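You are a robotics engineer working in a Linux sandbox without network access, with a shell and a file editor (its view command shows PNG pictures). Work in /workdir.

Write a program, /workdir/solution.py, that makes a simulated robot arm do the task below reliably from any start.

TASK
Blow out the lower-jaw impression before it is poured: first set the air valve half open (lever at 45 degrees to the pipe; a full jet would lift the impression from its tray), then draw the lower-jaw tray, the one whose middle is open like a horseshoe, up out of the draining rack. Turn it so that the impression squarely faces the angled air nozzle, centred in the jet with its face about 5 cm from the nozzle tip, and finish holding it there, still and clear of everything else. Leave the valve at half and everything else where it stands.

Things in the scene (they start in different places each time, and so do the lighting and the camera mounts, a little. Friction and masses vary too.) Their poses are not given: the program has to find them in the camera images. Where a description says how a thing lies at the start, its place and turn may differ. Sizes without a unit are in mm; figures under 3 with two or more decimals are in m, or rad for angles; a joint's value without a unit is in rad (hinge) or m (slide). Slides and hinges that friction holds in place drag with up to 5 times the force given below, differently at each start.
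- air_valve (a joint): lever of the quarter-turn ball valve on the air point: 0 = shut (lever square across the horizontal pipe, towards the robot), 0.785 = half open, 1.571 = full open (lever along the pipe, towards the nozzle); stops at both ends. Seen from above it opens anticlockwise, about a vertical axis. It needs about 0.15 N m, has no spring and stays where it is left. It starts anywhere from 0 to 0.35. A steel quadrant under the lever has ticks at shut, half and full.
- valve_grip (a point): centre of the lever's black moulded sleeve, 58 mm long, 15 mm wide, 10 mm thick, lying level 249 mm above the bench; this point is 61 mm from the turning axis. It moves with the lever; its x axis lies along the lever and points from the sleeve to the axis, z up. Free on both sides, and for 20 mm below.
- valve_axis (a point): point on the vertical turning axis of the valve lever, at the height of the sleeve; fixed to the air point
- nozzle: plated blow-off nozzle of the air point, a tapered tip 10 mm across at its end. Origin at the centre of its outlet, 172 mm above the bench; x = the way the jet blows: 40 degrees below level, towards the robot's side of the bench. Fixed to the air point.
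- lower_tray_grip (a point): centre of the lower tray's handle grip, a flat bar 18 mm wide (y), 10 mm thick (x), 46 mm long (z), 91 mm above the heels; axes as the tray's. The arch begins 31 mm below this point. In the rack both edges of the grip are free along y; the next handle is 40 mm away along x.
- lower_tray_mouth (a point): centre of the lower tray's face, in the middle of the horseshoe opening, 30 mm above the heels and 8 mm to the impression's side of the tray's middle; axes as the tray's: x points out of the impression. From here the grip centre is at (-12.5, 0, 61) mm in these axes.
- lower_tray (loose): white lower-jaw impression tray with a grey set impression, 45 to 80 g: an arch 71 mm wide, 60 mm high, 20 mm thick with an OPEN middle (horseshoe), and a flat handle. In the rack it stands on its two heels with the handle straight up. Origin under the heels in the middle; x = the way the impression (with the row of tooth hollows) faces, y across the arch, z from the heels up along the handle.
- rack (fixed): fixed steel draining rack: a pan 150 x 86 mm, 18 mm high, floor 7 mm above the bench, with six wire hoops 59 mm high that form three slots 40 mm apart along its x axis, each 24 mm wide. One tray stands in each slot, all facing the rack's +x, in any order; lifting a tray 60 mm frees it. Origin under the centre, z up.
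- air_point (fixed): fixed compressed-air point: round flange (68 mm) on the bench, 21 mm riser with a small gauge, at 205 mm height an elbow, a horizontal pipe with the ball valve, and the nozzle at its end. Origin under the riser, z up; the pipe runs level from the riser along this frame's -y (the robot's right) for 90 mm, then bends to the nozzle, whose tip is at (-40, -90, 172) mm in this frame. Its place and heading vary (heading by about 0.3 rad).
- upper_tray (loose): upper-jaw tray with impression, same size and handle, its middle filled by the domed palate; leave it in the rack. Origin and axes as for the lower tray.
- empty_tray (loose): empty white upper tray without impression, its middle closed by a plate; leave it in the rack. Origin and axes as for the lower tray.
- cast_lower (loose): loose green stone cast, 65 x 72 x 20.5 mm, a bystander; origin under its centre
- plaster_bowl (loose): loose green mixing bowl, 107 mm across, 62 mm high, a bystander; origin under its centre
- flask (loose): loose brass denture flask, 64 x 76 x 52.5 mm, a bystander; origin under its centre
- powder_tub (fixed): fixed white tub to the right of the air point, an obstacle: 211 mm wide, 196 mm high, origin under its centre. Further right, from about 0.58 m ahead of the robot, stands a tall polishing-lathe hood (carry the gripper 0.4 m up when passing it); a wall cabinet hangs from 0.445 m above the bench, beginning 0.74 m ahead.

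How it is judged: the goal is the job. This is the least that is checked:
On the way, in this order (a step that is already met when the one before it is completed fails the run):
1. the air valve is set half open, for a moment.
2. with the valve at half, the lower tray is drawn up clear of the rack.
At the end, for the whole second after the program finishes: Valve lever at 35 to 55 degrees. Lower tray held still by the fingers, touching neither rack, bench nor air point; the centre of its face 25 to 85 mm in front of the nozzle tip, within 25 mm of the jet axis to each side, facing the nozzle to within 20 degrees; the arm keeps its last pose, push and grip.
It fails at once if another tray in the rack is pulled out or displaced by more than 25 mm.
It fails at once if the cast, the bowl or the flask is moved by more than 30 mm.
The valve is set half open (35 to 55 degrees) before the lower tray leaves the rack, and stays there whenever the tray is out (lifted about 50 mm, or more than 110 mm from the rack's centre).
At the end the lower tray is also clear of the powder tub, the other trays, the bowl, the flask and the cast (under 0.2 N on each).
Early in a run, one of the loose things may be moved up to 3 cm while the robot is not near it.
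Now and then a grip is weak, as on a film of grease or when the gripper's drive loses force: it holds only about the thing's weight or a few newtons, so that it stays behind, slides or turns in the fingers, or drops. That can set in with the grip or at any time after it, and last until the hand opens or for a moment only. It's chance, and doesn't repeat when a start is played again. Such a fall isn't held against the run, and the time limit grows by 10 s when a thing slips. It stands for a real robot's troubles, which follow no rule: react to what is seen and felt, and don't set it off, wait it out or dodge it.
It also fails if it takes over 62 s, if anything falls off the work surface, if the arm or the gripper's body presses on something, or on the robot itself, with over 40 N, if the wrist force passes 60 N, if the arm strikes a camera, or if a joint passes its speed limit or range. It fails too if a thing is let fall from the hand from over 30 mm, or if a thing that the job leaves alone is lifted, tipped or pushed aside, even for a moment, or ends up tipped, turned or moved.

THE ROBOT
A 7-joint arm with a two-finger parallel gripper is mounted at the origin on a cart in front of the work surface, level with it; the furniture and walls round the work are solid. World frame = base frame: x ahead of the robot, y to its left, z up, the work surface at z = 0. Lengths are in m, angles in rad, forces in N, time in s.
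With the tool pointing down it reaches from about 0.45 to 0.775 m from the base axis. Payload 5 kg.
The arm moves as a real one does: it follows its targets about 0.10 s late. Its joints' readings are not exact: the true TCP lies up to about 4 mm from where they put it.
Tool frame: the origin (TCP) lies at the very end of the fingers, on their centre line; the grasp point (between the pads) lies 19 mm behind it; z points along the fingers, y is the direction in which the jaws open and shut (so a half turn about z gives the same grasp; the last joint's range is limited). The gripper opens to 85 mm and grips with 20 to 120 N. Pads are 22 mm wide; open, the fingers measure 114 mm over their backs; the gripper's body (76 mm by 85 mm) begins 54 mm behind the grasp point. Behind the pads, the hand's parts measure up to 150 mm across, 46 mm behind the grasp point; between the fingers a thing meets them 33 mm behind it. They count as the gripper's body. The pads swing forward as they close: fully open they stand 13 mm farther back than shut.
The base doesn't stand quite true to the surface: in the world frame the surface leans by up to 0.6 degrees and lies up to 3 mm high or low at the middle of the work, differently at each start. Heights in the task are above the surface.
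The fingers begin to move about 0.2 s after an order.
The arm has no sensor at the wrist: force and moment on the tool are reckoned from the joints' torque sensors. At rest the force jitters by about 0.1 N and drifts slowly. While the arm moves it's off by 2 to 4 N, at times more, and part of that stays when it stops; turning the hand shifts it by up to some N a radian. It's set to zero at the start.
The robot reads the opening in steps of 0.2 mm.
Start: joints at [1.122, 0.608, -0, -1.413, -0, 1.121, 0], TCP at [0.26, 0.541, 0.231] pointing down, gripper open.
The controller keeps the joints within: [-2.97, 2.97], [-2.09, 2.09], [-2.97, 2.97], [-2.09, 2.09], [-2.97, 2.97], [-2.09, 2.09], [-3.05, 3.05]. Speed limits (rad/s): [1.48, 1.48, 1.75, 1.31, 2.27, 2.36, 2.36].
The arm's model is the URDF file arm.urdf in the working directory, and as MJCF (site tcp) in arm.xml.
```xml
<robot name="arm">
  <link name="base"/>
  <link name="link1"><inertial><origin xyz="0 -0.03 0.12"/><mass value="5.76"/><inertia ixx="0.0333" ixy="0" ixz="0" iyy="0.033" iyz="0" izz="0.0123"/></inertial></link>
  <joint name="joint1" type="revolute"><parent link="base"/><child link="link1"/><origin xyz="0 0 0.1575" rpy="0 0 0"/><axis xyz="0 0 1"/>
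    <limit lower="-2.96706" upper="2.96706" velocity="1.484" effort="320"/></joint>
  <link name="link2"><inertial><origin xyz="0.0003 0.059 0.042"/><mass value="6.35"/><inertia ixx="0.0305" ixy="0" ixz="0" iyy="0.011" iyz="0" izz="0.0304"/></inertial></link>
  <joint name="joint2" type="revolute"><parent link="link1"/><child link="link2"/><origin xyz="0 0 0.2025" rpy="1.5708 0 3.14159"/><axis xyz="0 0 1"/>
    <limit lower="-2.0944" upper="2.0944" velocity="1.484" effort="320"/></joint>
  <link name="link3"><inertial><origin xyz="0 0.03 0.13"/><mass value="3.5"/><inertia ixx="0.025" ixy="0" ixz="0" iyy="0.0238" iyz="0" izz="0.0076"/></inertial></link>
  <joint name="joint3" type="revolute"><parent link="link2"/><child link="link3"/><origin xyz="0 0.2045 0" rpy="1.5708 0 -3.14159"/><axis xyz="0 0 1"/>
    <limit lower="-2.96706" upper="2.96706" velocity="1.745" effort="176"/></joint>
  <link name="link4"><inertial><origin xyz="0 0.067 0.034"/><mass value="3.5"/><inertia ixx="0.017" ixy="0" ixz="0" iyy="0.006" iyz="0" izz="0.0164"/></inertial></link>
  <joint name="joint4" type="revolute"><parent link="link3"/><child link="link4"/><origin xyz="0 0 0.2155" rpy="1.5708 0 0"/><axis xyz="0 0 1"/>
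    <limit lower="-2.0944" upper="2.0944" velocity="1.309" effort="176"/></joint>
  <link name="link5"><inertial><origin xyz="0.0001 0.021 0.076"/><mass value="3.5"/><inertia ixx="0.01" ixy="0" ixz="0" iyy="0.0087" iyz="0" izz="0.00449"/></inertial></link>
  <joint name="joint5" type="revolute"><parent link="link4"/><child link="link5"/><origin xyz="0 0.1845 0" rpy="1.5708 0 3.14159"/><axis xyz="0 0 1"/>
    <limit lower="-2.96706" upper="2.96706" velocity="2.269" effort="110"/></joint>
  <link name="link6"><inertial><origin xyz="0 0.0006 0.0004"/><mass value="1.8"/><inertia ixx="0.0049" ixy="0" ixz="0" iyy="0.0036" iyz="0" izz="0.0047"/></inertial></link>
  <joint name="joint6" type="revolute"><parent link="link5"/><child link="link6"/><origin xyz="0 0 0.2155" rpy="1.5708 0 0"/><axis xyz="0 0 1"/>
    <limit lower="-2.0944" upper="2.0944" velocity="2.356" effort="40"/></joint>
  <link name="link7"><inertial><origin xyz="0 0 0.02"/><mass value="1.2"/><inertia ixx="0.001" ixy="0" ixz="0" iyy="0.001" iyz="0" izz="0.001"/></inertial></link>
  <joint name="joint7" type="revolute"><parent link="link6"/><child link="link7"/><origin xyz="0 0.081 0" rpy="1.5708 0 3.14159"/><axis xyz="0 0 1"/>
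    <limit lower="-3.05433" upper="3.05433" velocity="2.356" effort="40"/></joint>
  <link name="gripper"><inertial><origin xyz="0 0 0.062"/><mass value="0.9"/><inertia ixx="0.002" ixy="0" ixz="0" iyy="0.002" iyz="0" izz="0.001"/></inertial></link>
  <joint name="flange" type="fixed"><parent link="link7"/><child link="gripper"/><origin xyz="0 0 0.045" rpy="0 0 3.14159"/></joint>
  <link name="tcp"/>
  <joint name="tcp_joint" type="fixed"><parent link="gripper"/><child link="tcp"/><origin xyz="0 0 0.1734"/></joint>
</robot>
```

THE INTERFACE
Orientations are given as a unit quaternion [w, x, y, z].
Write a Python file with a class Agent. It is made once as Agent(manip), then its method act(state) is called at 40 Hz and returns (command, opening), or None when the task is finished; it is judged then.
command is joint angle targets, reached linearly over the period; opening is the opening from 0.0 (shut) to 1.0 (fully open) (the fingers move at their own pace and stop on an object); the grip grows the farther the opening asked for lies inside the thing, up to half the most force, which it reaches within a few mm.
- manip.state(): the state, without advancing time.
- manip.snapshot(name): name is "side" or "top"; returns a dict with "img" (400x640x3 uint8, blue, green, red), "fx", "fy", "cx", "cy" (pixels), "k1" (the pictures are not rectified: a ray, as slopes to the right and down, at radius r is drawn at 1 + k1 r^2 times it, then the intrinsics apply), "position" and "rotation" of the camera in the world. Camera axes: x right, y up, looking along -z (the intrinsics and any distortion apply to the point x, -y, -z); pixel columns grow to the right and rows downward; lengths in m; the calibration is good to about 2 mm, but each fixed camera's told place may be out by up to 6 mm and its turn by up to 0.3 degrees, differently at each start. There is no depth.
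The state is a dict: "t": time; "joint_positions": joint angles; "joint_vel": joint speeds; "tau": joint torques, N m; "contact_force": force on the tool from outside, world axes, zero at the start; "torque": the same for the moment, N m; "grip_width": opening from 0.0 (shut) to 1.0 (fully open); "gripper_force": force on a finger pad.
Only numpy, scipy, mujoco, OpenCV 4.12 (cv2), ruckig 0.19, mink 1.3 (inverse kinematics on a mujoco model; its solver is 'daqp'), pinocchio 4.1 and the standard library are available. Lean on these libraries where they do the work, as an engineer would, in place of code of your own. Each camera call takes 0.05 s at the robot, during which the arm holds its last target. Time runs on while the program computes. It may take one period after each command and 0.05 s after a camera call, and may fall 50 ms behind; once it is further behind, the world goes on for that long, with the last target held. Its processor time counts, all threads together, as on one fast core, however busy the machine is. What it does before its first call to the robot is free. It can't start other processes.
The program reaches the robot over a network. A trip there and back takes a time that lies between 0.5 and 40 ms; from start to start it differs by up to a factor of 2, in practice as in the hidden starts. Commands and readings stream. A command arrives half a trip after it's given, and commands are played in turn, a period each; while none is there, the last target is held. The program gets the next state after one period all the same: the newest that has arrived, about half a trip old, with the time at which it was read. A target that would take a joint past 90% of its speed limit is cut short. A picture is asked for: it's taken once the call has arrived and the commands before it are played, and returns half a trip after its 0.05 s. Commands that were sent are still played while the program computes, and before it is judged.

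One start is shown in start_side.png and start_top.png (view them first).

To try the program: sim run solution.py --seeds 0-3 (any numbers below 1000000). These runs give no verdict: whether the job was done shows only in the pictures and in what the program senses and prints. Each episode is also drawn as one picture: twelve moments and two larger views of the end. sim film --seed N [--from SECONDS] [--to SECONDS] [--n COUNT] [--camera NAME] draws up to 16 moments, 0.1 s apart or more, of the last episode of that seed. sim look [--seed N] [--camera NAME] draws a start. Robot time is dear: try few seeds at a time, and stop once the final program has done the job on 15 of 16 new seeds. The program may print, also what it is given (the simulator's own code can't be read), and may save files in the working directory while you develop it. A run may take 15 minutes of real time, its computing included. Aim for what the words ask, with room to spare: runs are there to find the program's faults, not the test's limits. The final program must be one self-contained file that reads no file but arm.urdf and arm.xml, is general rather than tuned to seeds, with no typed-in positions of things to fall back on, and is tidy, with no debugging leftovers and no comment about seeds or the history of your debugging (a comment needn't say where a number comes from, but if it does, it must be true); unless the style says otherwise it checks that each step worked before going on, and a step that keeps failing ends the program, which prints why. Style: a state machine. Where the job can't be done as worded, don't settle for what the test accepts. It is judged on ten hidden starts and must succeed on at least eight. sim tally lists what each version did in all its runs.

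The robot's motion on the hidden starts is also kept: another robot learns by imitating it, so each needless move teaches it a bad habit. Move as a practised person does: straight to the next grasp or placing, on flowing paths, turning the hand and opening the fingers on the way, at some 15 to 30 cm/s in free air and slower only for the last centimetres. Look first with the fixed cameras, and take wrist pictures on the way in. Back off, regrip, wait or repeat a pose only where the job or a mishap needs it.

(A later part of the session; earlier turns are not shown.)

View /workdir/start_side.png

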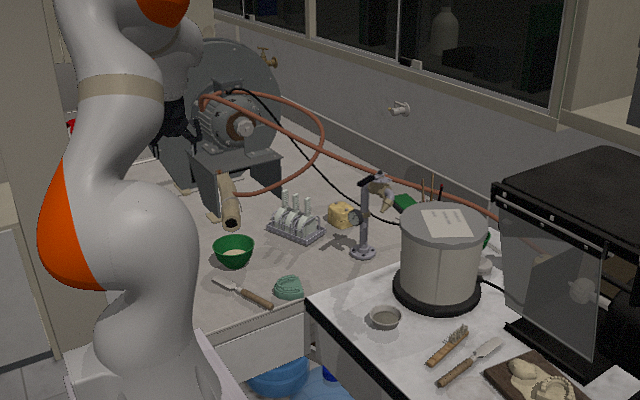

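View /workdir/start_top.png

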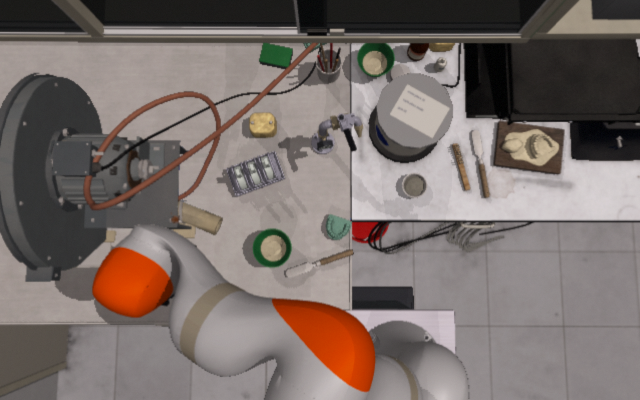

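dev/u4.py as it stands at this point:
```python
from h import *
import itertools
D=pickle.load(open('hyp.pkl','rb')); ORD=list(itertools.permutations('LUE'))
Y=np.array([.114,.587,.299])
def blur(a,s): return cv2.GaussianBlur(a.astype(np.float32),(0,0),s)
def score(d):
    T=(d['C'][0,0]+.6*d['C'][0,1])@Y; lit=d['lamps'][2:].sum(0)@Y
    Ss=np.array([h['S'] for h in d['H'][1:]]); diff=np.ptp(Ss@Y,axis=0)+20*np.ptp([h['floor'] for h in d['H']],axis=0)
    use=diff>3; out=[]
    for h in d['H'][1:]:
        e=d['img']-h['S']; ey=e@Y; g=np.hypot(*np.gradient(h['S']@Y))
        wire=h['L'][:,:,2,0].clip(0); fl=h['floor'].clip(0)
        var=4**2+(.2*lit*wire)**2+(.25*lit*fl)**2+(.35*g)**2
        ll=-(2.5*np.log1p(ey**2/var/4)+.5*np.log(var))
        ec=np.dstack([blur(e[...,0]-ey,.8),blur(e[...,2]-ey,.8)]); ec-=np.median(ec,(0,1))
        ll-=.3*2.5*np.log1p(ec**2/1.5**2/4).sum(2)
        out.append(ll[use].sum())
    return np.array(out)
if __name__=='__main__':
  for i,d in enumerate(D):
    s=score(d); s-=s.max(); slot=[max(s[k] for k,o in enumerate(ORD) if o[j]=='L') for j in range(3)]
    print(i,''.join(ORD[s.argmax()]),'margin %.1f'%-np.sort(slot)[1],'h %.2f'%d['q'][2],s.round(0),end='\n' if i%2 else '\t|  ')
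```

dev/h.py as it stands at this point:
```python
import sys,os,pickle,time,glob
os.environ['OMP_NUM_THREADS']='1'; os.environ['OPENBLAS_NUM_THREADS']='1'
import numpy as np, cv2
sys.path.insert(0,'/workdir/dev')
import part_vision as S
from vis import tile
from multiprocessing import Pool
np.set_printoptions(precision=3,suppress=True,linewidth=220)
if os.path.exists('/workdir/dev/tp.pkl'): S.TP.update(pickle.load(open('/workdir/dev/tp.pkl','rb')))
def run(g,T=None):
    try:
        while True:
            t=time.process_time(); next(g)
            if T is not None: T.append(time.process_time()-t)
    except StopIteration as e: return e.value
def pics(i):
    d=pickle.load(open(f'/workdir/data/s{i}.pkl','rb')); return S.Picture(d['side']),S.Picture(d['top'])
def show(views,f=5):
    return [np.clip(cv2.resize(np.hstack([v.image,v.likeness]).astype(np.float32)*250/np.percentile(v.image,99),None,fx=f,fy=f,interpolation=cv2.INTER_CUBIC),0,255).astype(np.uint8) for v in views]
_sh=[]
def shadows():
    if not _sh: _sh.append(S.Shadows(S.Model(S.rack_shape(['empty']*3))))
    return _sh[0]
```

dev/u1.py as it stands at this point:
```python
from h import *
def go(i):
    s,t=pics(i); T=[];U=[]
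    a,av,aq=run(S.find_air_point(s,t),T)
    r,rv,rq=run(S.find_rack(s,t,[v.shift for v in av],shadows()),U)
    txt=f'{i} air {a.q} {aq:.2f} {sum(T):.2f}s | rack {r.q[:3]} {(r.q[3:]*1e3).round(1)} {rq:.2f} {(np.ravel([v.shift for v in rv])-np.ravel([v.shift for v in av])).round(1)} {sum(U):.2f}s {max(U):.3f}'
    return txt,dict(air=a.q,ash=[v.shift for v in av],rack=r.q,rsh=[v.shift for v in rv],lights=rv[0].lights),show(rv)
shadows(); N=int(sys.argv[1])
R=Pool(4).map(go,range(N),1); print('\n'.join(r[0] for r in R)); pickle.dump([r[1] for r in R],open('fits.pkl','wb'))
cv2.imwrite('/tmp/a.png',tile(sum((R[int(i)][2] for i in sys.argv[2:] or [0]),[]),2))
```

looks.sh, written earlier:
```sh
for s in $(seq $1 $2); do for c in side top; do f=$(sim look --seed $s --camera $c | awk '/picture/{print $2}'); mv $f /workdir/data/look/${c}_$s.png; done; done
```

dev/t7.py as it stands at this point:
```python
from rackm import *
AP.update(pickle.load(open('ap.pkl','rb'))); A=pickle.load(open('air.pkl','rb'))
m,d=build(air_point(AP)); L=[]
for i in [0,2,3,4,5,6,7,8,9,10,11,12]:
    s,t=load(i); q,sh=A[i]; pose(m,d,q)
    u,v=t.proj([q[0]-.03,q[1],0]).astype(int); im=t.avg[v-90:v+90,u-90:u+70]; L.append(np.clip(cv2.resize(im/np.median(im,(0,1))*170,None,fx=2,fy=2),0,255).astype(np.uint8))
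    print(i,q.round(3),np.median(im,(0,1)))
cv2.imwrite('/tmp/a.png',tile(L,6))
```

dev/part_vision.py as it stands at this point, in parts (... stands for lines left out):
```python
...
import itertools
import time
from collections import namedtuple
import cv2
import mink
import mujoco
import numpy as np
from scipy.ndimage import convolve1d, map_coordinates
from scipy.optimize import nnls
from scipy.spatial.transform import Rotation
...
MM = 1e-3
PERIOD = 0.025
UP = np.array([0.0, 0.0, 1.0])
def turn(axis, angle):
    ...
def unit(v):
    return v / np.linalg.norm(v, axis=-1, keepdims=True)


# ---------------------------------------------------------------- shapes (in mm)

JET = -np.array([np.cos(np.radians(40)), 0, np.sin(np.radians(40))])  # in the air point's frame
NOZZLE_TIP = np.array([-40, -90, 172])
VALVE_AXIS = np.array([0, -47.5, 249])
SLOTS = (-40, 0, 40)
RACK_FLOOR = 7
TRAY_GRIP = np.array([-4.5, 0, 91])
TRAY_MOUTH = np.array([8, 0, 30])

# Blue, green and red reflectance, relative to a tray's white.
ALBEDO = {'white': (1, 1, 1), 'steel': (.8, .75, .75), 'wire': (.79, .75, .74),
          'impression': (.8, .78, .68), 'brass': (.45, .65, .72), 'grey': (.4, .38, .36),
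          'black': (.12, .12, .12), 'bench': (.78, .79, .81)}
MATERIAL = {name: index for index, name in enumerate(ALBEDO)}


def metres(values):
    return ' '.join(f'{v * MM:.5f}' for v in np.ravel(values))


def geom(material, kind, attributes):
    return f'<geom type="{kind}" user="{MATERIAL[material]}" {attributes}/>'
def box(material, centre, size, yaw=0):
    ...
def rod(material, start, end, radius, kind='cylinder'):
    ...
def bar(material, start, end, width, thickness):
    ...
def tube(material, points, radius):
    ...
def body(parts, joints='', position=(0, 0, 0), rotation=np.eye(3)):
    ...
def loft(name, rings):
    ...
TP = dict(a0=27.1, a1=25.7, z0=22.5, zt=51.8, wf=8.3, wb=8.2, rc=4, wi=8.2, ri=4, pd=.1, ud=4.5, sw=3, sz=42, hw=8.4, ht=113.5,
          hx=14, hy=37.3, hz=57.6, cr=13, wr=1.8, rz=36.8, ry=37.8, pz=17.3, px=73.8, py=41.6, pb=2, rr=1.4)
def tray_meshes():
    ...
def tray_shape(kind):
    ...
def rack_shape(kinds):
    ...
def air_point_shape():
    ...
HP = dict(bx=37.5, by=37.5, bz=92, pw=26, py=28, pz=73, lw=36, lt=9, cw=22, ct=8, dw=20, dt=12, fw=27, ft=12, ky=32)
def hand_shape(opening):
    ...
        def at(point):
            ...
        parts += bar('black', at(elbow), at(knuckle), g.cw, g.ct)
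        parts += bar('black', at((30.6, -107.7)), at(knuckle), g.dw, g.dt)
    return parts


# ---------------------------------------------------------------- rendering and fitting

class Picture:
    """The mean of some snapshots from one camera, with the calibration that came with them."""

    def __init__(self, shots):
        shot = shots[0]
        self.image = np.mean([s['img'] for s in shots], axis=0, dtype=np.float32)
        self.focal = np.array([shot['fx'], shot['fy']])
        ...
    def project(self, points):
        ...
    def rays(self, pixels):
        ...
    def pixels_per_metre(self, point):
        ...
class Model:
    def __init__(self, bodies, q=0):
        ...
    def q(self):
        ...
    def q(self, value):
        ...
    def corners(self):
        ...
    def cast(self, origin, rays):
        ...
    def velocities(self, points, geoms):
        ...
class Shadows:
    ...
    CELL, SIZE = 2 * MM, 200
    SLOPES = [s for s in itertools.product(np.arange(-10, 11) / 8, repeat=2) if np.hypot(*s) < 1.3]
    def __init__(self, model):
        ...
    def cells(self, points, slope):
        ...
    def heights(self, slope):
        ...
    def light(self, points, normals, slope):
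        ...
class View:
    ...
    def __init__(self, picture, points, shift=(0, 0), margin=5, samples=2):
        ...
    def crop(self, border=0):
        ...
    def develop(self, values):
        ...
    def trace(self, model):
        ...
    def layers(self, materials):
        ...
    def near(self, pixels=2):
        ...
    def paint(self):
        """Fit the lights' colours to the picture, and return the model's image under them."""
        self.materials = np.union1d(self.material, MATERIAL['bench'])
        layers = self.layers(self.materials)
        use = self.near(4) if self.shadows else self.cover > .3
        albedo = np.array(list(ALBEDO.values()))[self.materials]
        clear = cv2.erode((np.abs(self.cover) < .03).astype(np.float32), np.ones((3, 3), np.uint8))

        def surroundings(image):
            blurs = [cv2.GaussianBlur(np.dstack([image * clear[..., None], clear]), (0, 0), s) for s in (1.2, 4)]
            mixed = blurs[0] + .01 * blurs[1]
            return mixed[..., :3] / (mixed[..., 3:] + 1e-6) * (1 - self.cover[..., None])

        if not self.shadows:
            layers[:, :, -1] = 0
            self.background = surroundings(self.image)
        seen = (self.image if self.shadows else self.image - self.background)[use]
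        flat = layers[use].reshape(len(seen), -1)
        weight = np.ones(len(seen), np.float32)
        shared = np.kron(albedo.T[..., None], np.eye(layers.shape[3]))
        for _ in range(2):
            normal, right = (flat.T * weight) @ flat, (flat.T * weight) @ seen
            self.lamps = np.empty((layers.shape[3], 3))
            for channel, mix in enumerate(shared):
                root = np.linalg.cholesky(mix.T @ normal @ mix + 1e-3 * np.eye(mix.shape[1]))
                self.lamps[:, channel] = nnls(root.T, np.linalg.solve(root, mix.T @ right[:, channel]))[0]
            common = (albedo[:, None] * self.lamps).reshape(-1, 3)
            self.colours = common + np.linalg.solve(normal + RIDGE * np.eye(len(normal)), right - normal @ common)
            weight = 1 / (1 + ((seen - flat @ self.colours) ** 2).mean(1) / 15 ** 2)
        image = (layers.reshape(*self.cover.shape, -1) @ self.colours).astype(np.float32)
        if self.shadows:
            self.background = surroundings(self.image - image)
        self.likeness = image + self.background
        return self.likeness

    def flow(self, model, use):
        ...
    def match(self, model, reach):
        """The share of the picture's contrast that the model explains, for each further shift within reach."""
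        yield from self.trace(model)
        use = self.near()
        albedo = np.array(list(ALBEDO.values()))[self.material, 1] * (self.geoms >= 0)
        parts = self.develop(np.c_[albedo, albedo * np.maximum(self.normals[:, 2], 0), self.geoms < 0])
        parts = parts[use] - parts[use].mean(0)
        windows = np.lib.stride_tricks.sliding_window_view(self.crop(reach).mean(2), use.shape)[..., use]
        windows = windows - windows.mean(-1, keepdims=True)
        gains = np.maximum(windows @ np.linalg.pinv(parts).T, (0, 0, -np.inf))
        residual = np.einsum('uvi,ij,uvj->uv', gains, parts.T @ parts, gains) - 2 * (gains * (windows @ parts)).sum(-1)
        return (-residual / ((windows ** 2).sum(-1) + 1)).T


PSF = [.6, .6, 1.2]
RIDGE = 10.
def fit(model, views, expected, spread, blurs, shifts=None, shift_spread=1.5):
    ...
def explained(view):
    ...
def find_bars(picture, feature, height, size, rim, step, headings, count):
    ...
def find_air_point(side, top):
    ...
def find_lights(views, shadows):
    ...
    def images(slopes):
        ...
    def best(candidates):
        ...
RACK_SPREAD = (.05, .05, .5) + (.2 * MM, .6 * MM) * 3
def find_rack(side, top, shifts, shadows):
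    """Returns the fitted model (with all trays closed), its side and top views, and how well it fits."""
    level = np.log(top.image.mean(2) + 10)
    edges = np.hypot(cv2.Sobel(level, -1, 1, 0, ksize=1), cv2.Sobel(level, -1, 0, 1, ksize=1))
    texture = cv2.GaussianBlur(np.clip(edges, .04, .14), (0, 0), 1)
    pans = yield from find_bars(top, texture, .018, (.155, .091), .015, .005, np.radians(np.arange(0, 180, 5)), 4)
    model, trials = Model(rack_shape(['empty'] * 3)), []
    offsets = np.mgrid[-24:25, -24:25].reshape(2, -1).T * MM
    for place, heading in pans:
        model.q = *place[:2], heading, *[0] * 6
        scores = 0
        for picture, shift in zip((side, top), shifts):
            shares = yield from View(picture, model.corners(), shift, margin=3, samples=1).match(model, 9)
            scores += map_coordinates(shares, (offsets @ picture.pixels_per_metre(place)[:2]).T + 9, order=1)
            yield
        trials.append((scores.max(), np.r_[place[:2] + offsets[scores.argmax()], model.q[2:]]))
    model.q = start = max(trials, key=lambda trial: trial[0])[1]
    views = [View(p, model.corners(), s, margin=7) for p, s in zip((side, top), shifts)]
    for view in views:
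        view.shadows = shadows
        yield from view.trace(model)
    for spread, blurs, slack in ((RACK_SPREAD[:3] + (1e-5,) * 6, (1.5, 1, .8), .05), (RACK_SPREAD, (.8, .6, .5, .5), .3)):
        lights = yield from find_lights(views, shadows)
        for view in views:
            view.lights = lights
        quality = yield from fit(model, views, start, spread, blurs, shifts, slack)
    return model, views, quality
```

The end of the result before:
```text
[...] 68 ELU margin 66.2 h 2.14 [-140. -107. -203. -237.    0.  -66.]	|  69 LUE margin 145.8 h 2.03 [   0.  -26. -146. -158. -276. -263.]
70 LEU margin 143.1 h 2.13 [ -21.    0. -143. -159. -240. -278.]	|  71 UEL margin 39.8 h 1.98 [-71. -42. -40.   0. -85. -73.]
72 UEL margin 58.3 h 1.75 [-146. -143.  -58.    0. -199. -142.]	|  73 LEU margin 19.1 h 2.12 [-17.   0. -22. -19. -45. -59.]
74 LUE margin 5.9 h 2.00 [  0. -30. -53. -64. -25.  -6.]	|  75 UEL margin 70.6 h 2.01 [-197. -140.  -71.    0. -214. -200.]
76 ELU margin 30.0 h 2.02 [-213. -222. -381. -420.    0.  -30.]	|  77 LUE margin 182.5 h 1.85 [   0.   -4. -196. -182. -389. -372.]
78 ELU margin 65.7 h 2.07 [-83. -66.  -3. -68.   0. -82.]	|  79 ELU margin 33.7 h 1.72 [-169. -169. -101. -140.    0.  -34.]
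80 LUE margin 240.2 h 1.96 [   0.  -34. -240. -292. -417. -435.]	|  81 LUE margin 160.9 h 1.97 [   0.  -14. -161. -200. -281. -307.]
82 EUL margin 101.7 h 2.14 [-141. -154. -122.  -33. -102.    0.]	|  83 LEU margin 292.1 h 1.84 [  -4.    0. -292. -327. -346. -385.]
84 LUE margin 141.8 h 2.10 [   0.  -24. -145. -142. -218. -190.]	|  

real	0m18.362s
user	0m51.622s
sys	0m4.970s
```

```bash
cd /workdir/dev; cat > u5.py <<'E'
from u4 import *
F=pickle.load(open('fits.pkl','rb'));L=[]
for i in map(int,sys.argv[1:]):
    d=D[i]; s=score(d); o=np.argsort(-s)[:3]; T=np.median(d['img'],(0,1)); print(i,[''.join(ORD[k]) for k in o],np.round(F[i]['lights'],2).tolist(),d['lamps'][:,1].round())
    im=np.hstack([d['img']]+[d['H'][k+1]['S'] for k in o]); im=np.clip(cv2.resize(((im/T-1)*200+120).astype(np.float32),None,fx=5,fy=5,interpolation=cv2.INTER_CUBIC),0,255).astype(np.uint8); cv2.putText(im,str(i),(2,16),0,.6,(0,0,255),2); L.append(im)
cv2.imwrite('/tmp/a.png',tile(L,2))
E
python u5.py 27 48 74 22 34 42 46 84 15 73
```

View /tmp/a.png

```text
27 ['ULE', 'LEU', 'LUE'] [[-0.33, 0.04], [0.04, 0.38]] [84.  0.  3. 95. 26.]
48 ['LEU', 'LUE', 'ELU'] [[-0.21, -0.33], [1.08, -0.25]] [58. 51. 47. 83.  0.]
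74 ['LUE', 'EUL', 'ELU'] [[-0.42, 0.46], [1.12, 0.62]] [82. 29.  2. 63. 12.]
22 ['EUL', 'LUE', 'ELU'] [[0.17, 0.08], [-0.25, 0.38]] [85. 23.  0. 84. 22.]
34 ['EUL', 'ELU', 'LUE'] [[-0.04, 0.12], [0.75, 0.62]] [87.  0.  7. 84.  0.]
42 ['ELU', 'LEU', 'LUE'] [[-0.12, -0.33], [-0.83, -0.54]] [ 28.  98.  33. 101.   5.]
46 ['ELU', 'LEU', 'ULE'] [[-0.04, 0.12], [0.0, 0.38]] [64. 46.  0. 69. 41.]
84 ['LUE', 'LEU', 'UEL'] [[-0.33, 0.12], [-0.38, 0.38]] [57. 56. 31. 64. 16.]
15 ['EUL', 'UEL', 'ELU'] [[-0.21, 0.04], [0.0, 0.12]] [85.  5.  5. 80. 35.]
73 ['LEU', 'LUE', 'UEL'] [[0.71, 0.92], [0.17, 0.0]] [116.   0.   0.   7.  67.]
```

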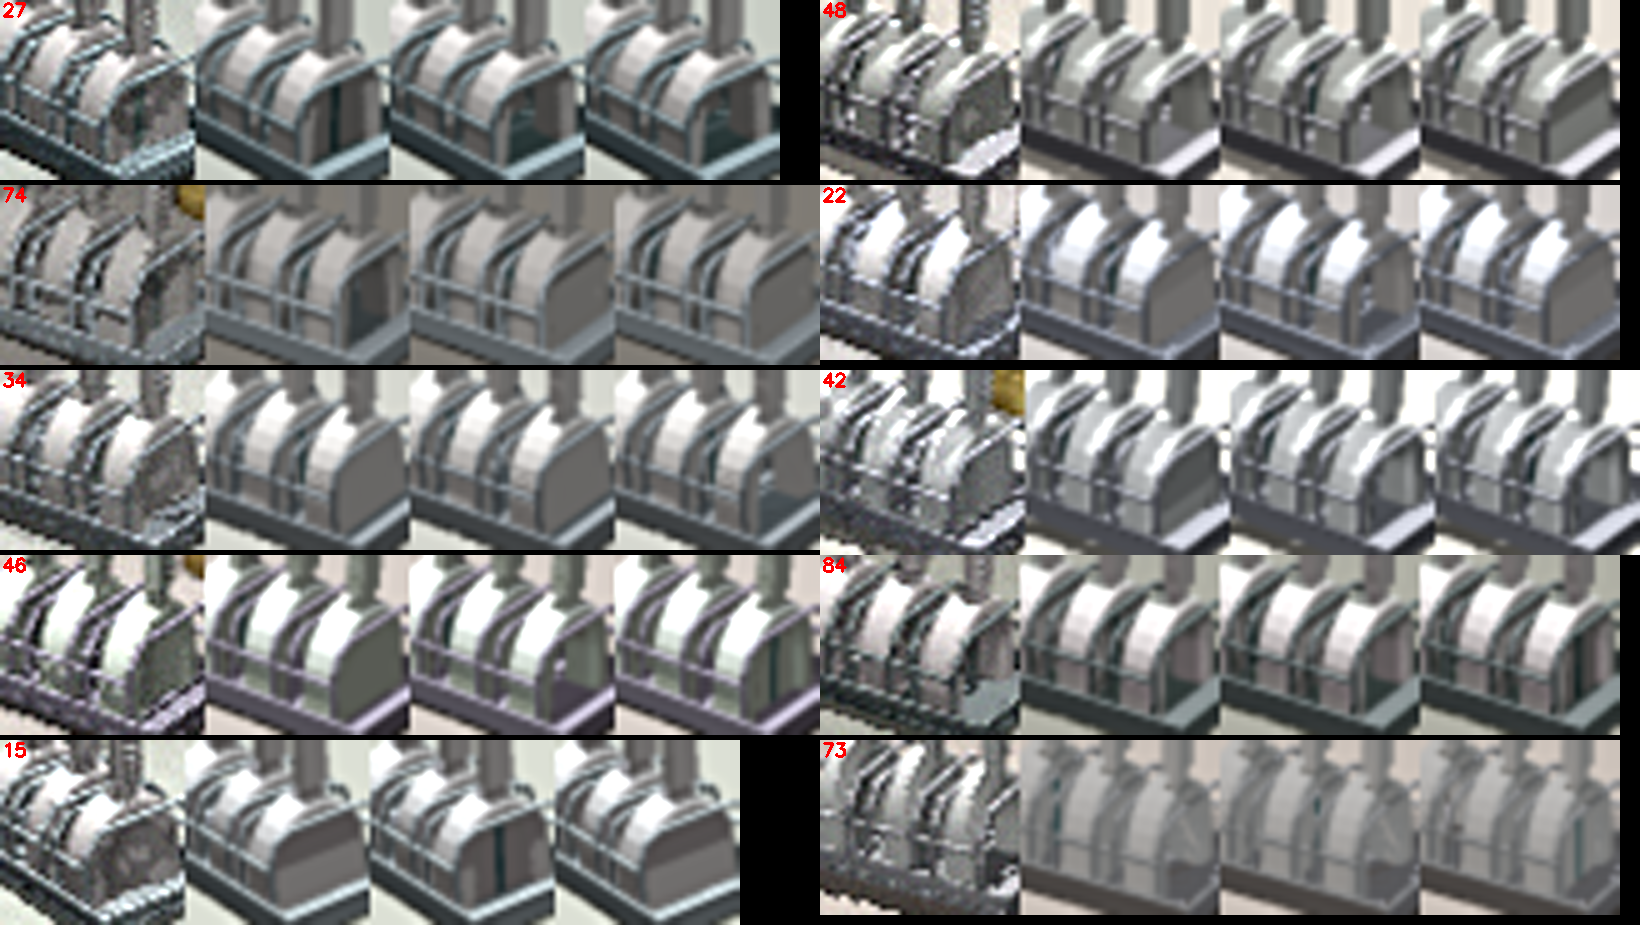

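```bash
cd /workdir/dev; cat > u6.py <<'E'
from h import *
from scipy.ndimage import map_coordinates
F=pickle.load(open('fits.pkl','rb')); F[73]['rack'][:3]=.514,.380,2.139; F[34]['rack'][:3]=.492,.408,1.995
MM=1e-3
def match(self,reach,hp,mode):
    use=self.near(); al=np.array(list(S.ALBEDO.values()))[self.material,1]*(self.geoms>=0); up=np.maximum(self.normals[:,2],0)
    cols=[al,al*up,self.geoms<0]
    if mode==1: cols=[al,al*up*(self.material!=1),al*up*(self.material==1),self.geoms<0]
    parts=self.develop(np.stack(cols,1)); I=self.crop(reach).mean(2)
    if hp: parts=parts-cv2.GaussianBlur(parts,(0,0),hp); I=I-cv2.GaussianBlur(I,(0,0),hp)
    parts=parts[use]-parts[use].mean(0); W=np.lib.stride_tricks.sliding_window_view(I,use.shape)[...,use]; W=W-W.mean(-1,keepdims=True)
    g=np.maximum(W@np.linalg.pinv(parts).T,[0]*(len(cols)-1)+[-np.inf])
    return (-(np.einsum('uvi,ij,uvj->uv',g,parts.T@parts,g)-2*(g*(W@parts)).sum(-1))/((W**2).sum(-1)+1)).T
VAR=[(0,0),(0,1),(3,0),(3,1),(1.5,0),(1.5,1)]
def go(i):
    side,top=pics(i); f=F[i]
    level=np.log(top.image.mean(2)+10); edges=np.hypot(cv2.Sobel(level,-1,1,0,ksize=1),cv2.Sobel(level,-1,0,1,ksize=1)); tex=cv2.GaussianBlur(np.clip(edges,.04,.14),(0,0),1)
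    pans=run(S.find_bars(top,tex,.018,(.155,.091),.015,.005,np.radians(np.arange(0,180,5)),4))
    k=np.argmin([np.linalg.norm(p[:2]-f['rack'][:2]) for p,_ in pans]); m=S.Model(S.rack_shape(['empty']*3)); off=np.mgrid[-24:25,-24:25].reshape(2,-1).T*MM; res=[]
    for place,h in pans:
        m.q=*place[:2],h,*[0]*6; V=[S.View(p,m.corners(),s,margin=3,samples=2) for p,s in zip((side,top),f['ash'])]
        for v in V: run(v.trace(m))
        r=[]
        for hp,mode in VAR:
            sc=sum(map_coordinates(match(v,9,hp,mode),(off@v.picture.pixels_per_metre(place)[:2]).T+9,order=1) for v in V)
            e=np.linalg.norm(place[:2]+off-f['rack'][:2],axis=1); r.append((sc[e<.005].max(initial=0),sc[e>.007].max()))
        res.append(r)
    res=np.array(res); return np.r_[k,np.linalg.norm(pans[k][0][:2]-f['rack'][:2])*1e3,pans[k][1]-f['rack'][2],res[k,:,0]/res[:,:,1].max(0)]
R=np.array(Pool(4).map(go,range(85),1)); print('rank',np.bincount(R[:,0].astype(int)),'dist',np.sort(R[:,1])[-5:],'head',np.sort(abs(R[:,2]))[-6:],np.argsort(abs(R[:,2]))[-6:])
for j,v in enumerate(VAR): print(v,np.sort(R[:,3+j])[:7],np.argsort(R[:,3+j])[:7])
E
time python u6.py
```

```text
rank [82  3] dist [ 7.625  8.074  8.353 19.982 25.229] head [0.052 0.057 0.061 0.067 0.069 0.092] [ 0 17 11 56 77 67]
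(0, 0) [0.852 1.048 1.113 1.12  1.157 1.162 1.168] [73 50 74 20 30 67 56]
(0, 1) [1.047 1.114 1.12  1.139 1.15  1.158 1.16 ] [50 20 28 74 17 67  9]
(3, 0) [1.009 1.33  1.38  1.386 1.441 1.483 1.485] [31 20 74 68 77 34 28]
(3, 1) [1.038 1.171 1.349 1.373 1.439 1.44  1.448] [31 50 20 17  3 77 65]
(1.5, 0) [0.99  1.174 1.264 1.298 1.343 1.442 1.508] [31 65 20 74 77 68 56]
(1.5, 1) [1.064 1.317 1.46  1.493 1.573 1.577 1.64 ] [31 65 28  3  8 50 77]

real	0m30.332s
user	1m52.052s
sys	0m2.079s
```

```bash
cd /workdir/dev; python - <<'E'
s=open('part_vision.py').read()
a=s.index("        albedo = np.array(list(ALBEDO.values()))[self.material, 1]"); b=s.index("        residual = np.einsum")
s=s[:a]+'''        albedo = REFLECTANCE[self.material, 1] * (self.geoms >= 0)
        lit, steel = albedo * np.maximum(self.normals[:, 2], 0), self.material == MATERIAL['steel']
        parts = detail(self.develop(np.c_[albedo, lit * steel, lit * ~steel, self.geoms < 0]))[use]
        parts -= parts.mean(0)
        windows = np.lib.stride_tricks.sliding_window_view(detail(self.crop(reach).mean(2)), use.shape)[..., use]
        windows = windows - windows.mean(-1, keepdims=True)
        gains = np.maximum(windows @ np.linalg.pinv(parts).T, (0, 0, 0, -np.inf))
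'''+s[b:]
s=s.replace("class Picture:",'''def detail(image):
    """What is left of an image without its broad patches of light and shade."""
    return image - cv2.GaussianBlur(image, (0, 0), 2)


class Picture:''')
s=s.replace("albedo = np.array(list(ALBEDO.values()))[self.materials]","albedo = REFLECTANCE[self.materials]")
s=s.replace("enumerate(ALBEDO)}\n","enumerate(ALBEDO)}\nREFLECTANCE = np.array(list(ALBEDO.values()))\n")
s=s.replace("np.mgrid[-24:25, -24:25]","np.mgrid[-32:33, -32:33]").replace("shift, margin=3, samples=1).match(model, 9)","shift, margin=3).match(model, 10)").replace(".T + 9, order",".T + 10, order").replace("np.arange(0, 180, 5)), 4)","np.arange(0, 180, 4)), 3)")
open('part_vision.py','w').write(s)
E
cp fits.pkl fits_old.pkl; python u1.py 85 20 31 65 74 > /tmp/o.txt; grep -E '\] 0\.([0-3][0-9]|4[0-5]) \[' /tmp/o.txt; python - <<'E'
from h import *
A=pickle.load(open('fits.pkl','rb'));B=pickle.load(open('fits_old.pkl','rb'))
for k in('air','rack'):
    e=np.array([abs(a[k]-b[k])[:4] for a,b in zip(A,B)]); print(k,np.sort(e,0)[-3:],np.argsort(e[:,0])[-3:])
E
(nohup bash looks.sh 85 164 >/tmp/looks.log 2>&1 &) 
```

View /tmp/a.png

```text
20 air [0.573 0.231 0.061 0.239] 0.49 0.69s | rack [0.506 0.388 1.93 ] [-0.7 -2.6 -0.5 -2.4  0.  -0.7] 0.39 [-0.2 -0.1  0.1 -0.1] 1.58s 0.030
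31 air [0.621 0.247 0.091 0.206] 0.55 0.71s | rack [0.531 0.365 1.917] [ 0.8 -4.2  0.6 -4.4  0.6 -4.2] 0.18 [-0.   1.  -0.4 -0.3] 1.54s 0.019
34 air [ 0.626  0.35  -0.096  0.091] 0.48 0.67s | rack [0.492 0.408 1.997] [ 0.1 -1.7  0.2  1.3  0.2  1. ] 0.41 [ 0.   0.2 -0.1 -0. ] 1.59s 0.020
65 air [0.541 0.218 0.106 0.346] 0.52 0.88s | rack [0.494 0.39  1.797] [ 0.3 -0.9  0.3 -0.1 -0.5 -2.1] 0.39 [-0.3  0.1  0.1 -0.3] 1.61s 0.022
74 air [0.593 0.24  0.013 0.134] 0.50 0.69s | rack [0.534 0.389 1.995] [-0.3  0.2 -0.2 -0.8  0.4  1.1] 0.44 [-0.2 -0.1  0.1 -0.1] 1.65s 0.026
air [[0.    0.    0.001 0.001]
 [0.    0.    0.001 0.001]
 [0.    0.    0.001 0.003]] [64  7 30]
rack [[0.001 0.001 0.003 0.   ]
 [0.003 0.001 0.007 0.   ]
 [0.013 0.001 0.019 0.   ]] [22 31 73]
```

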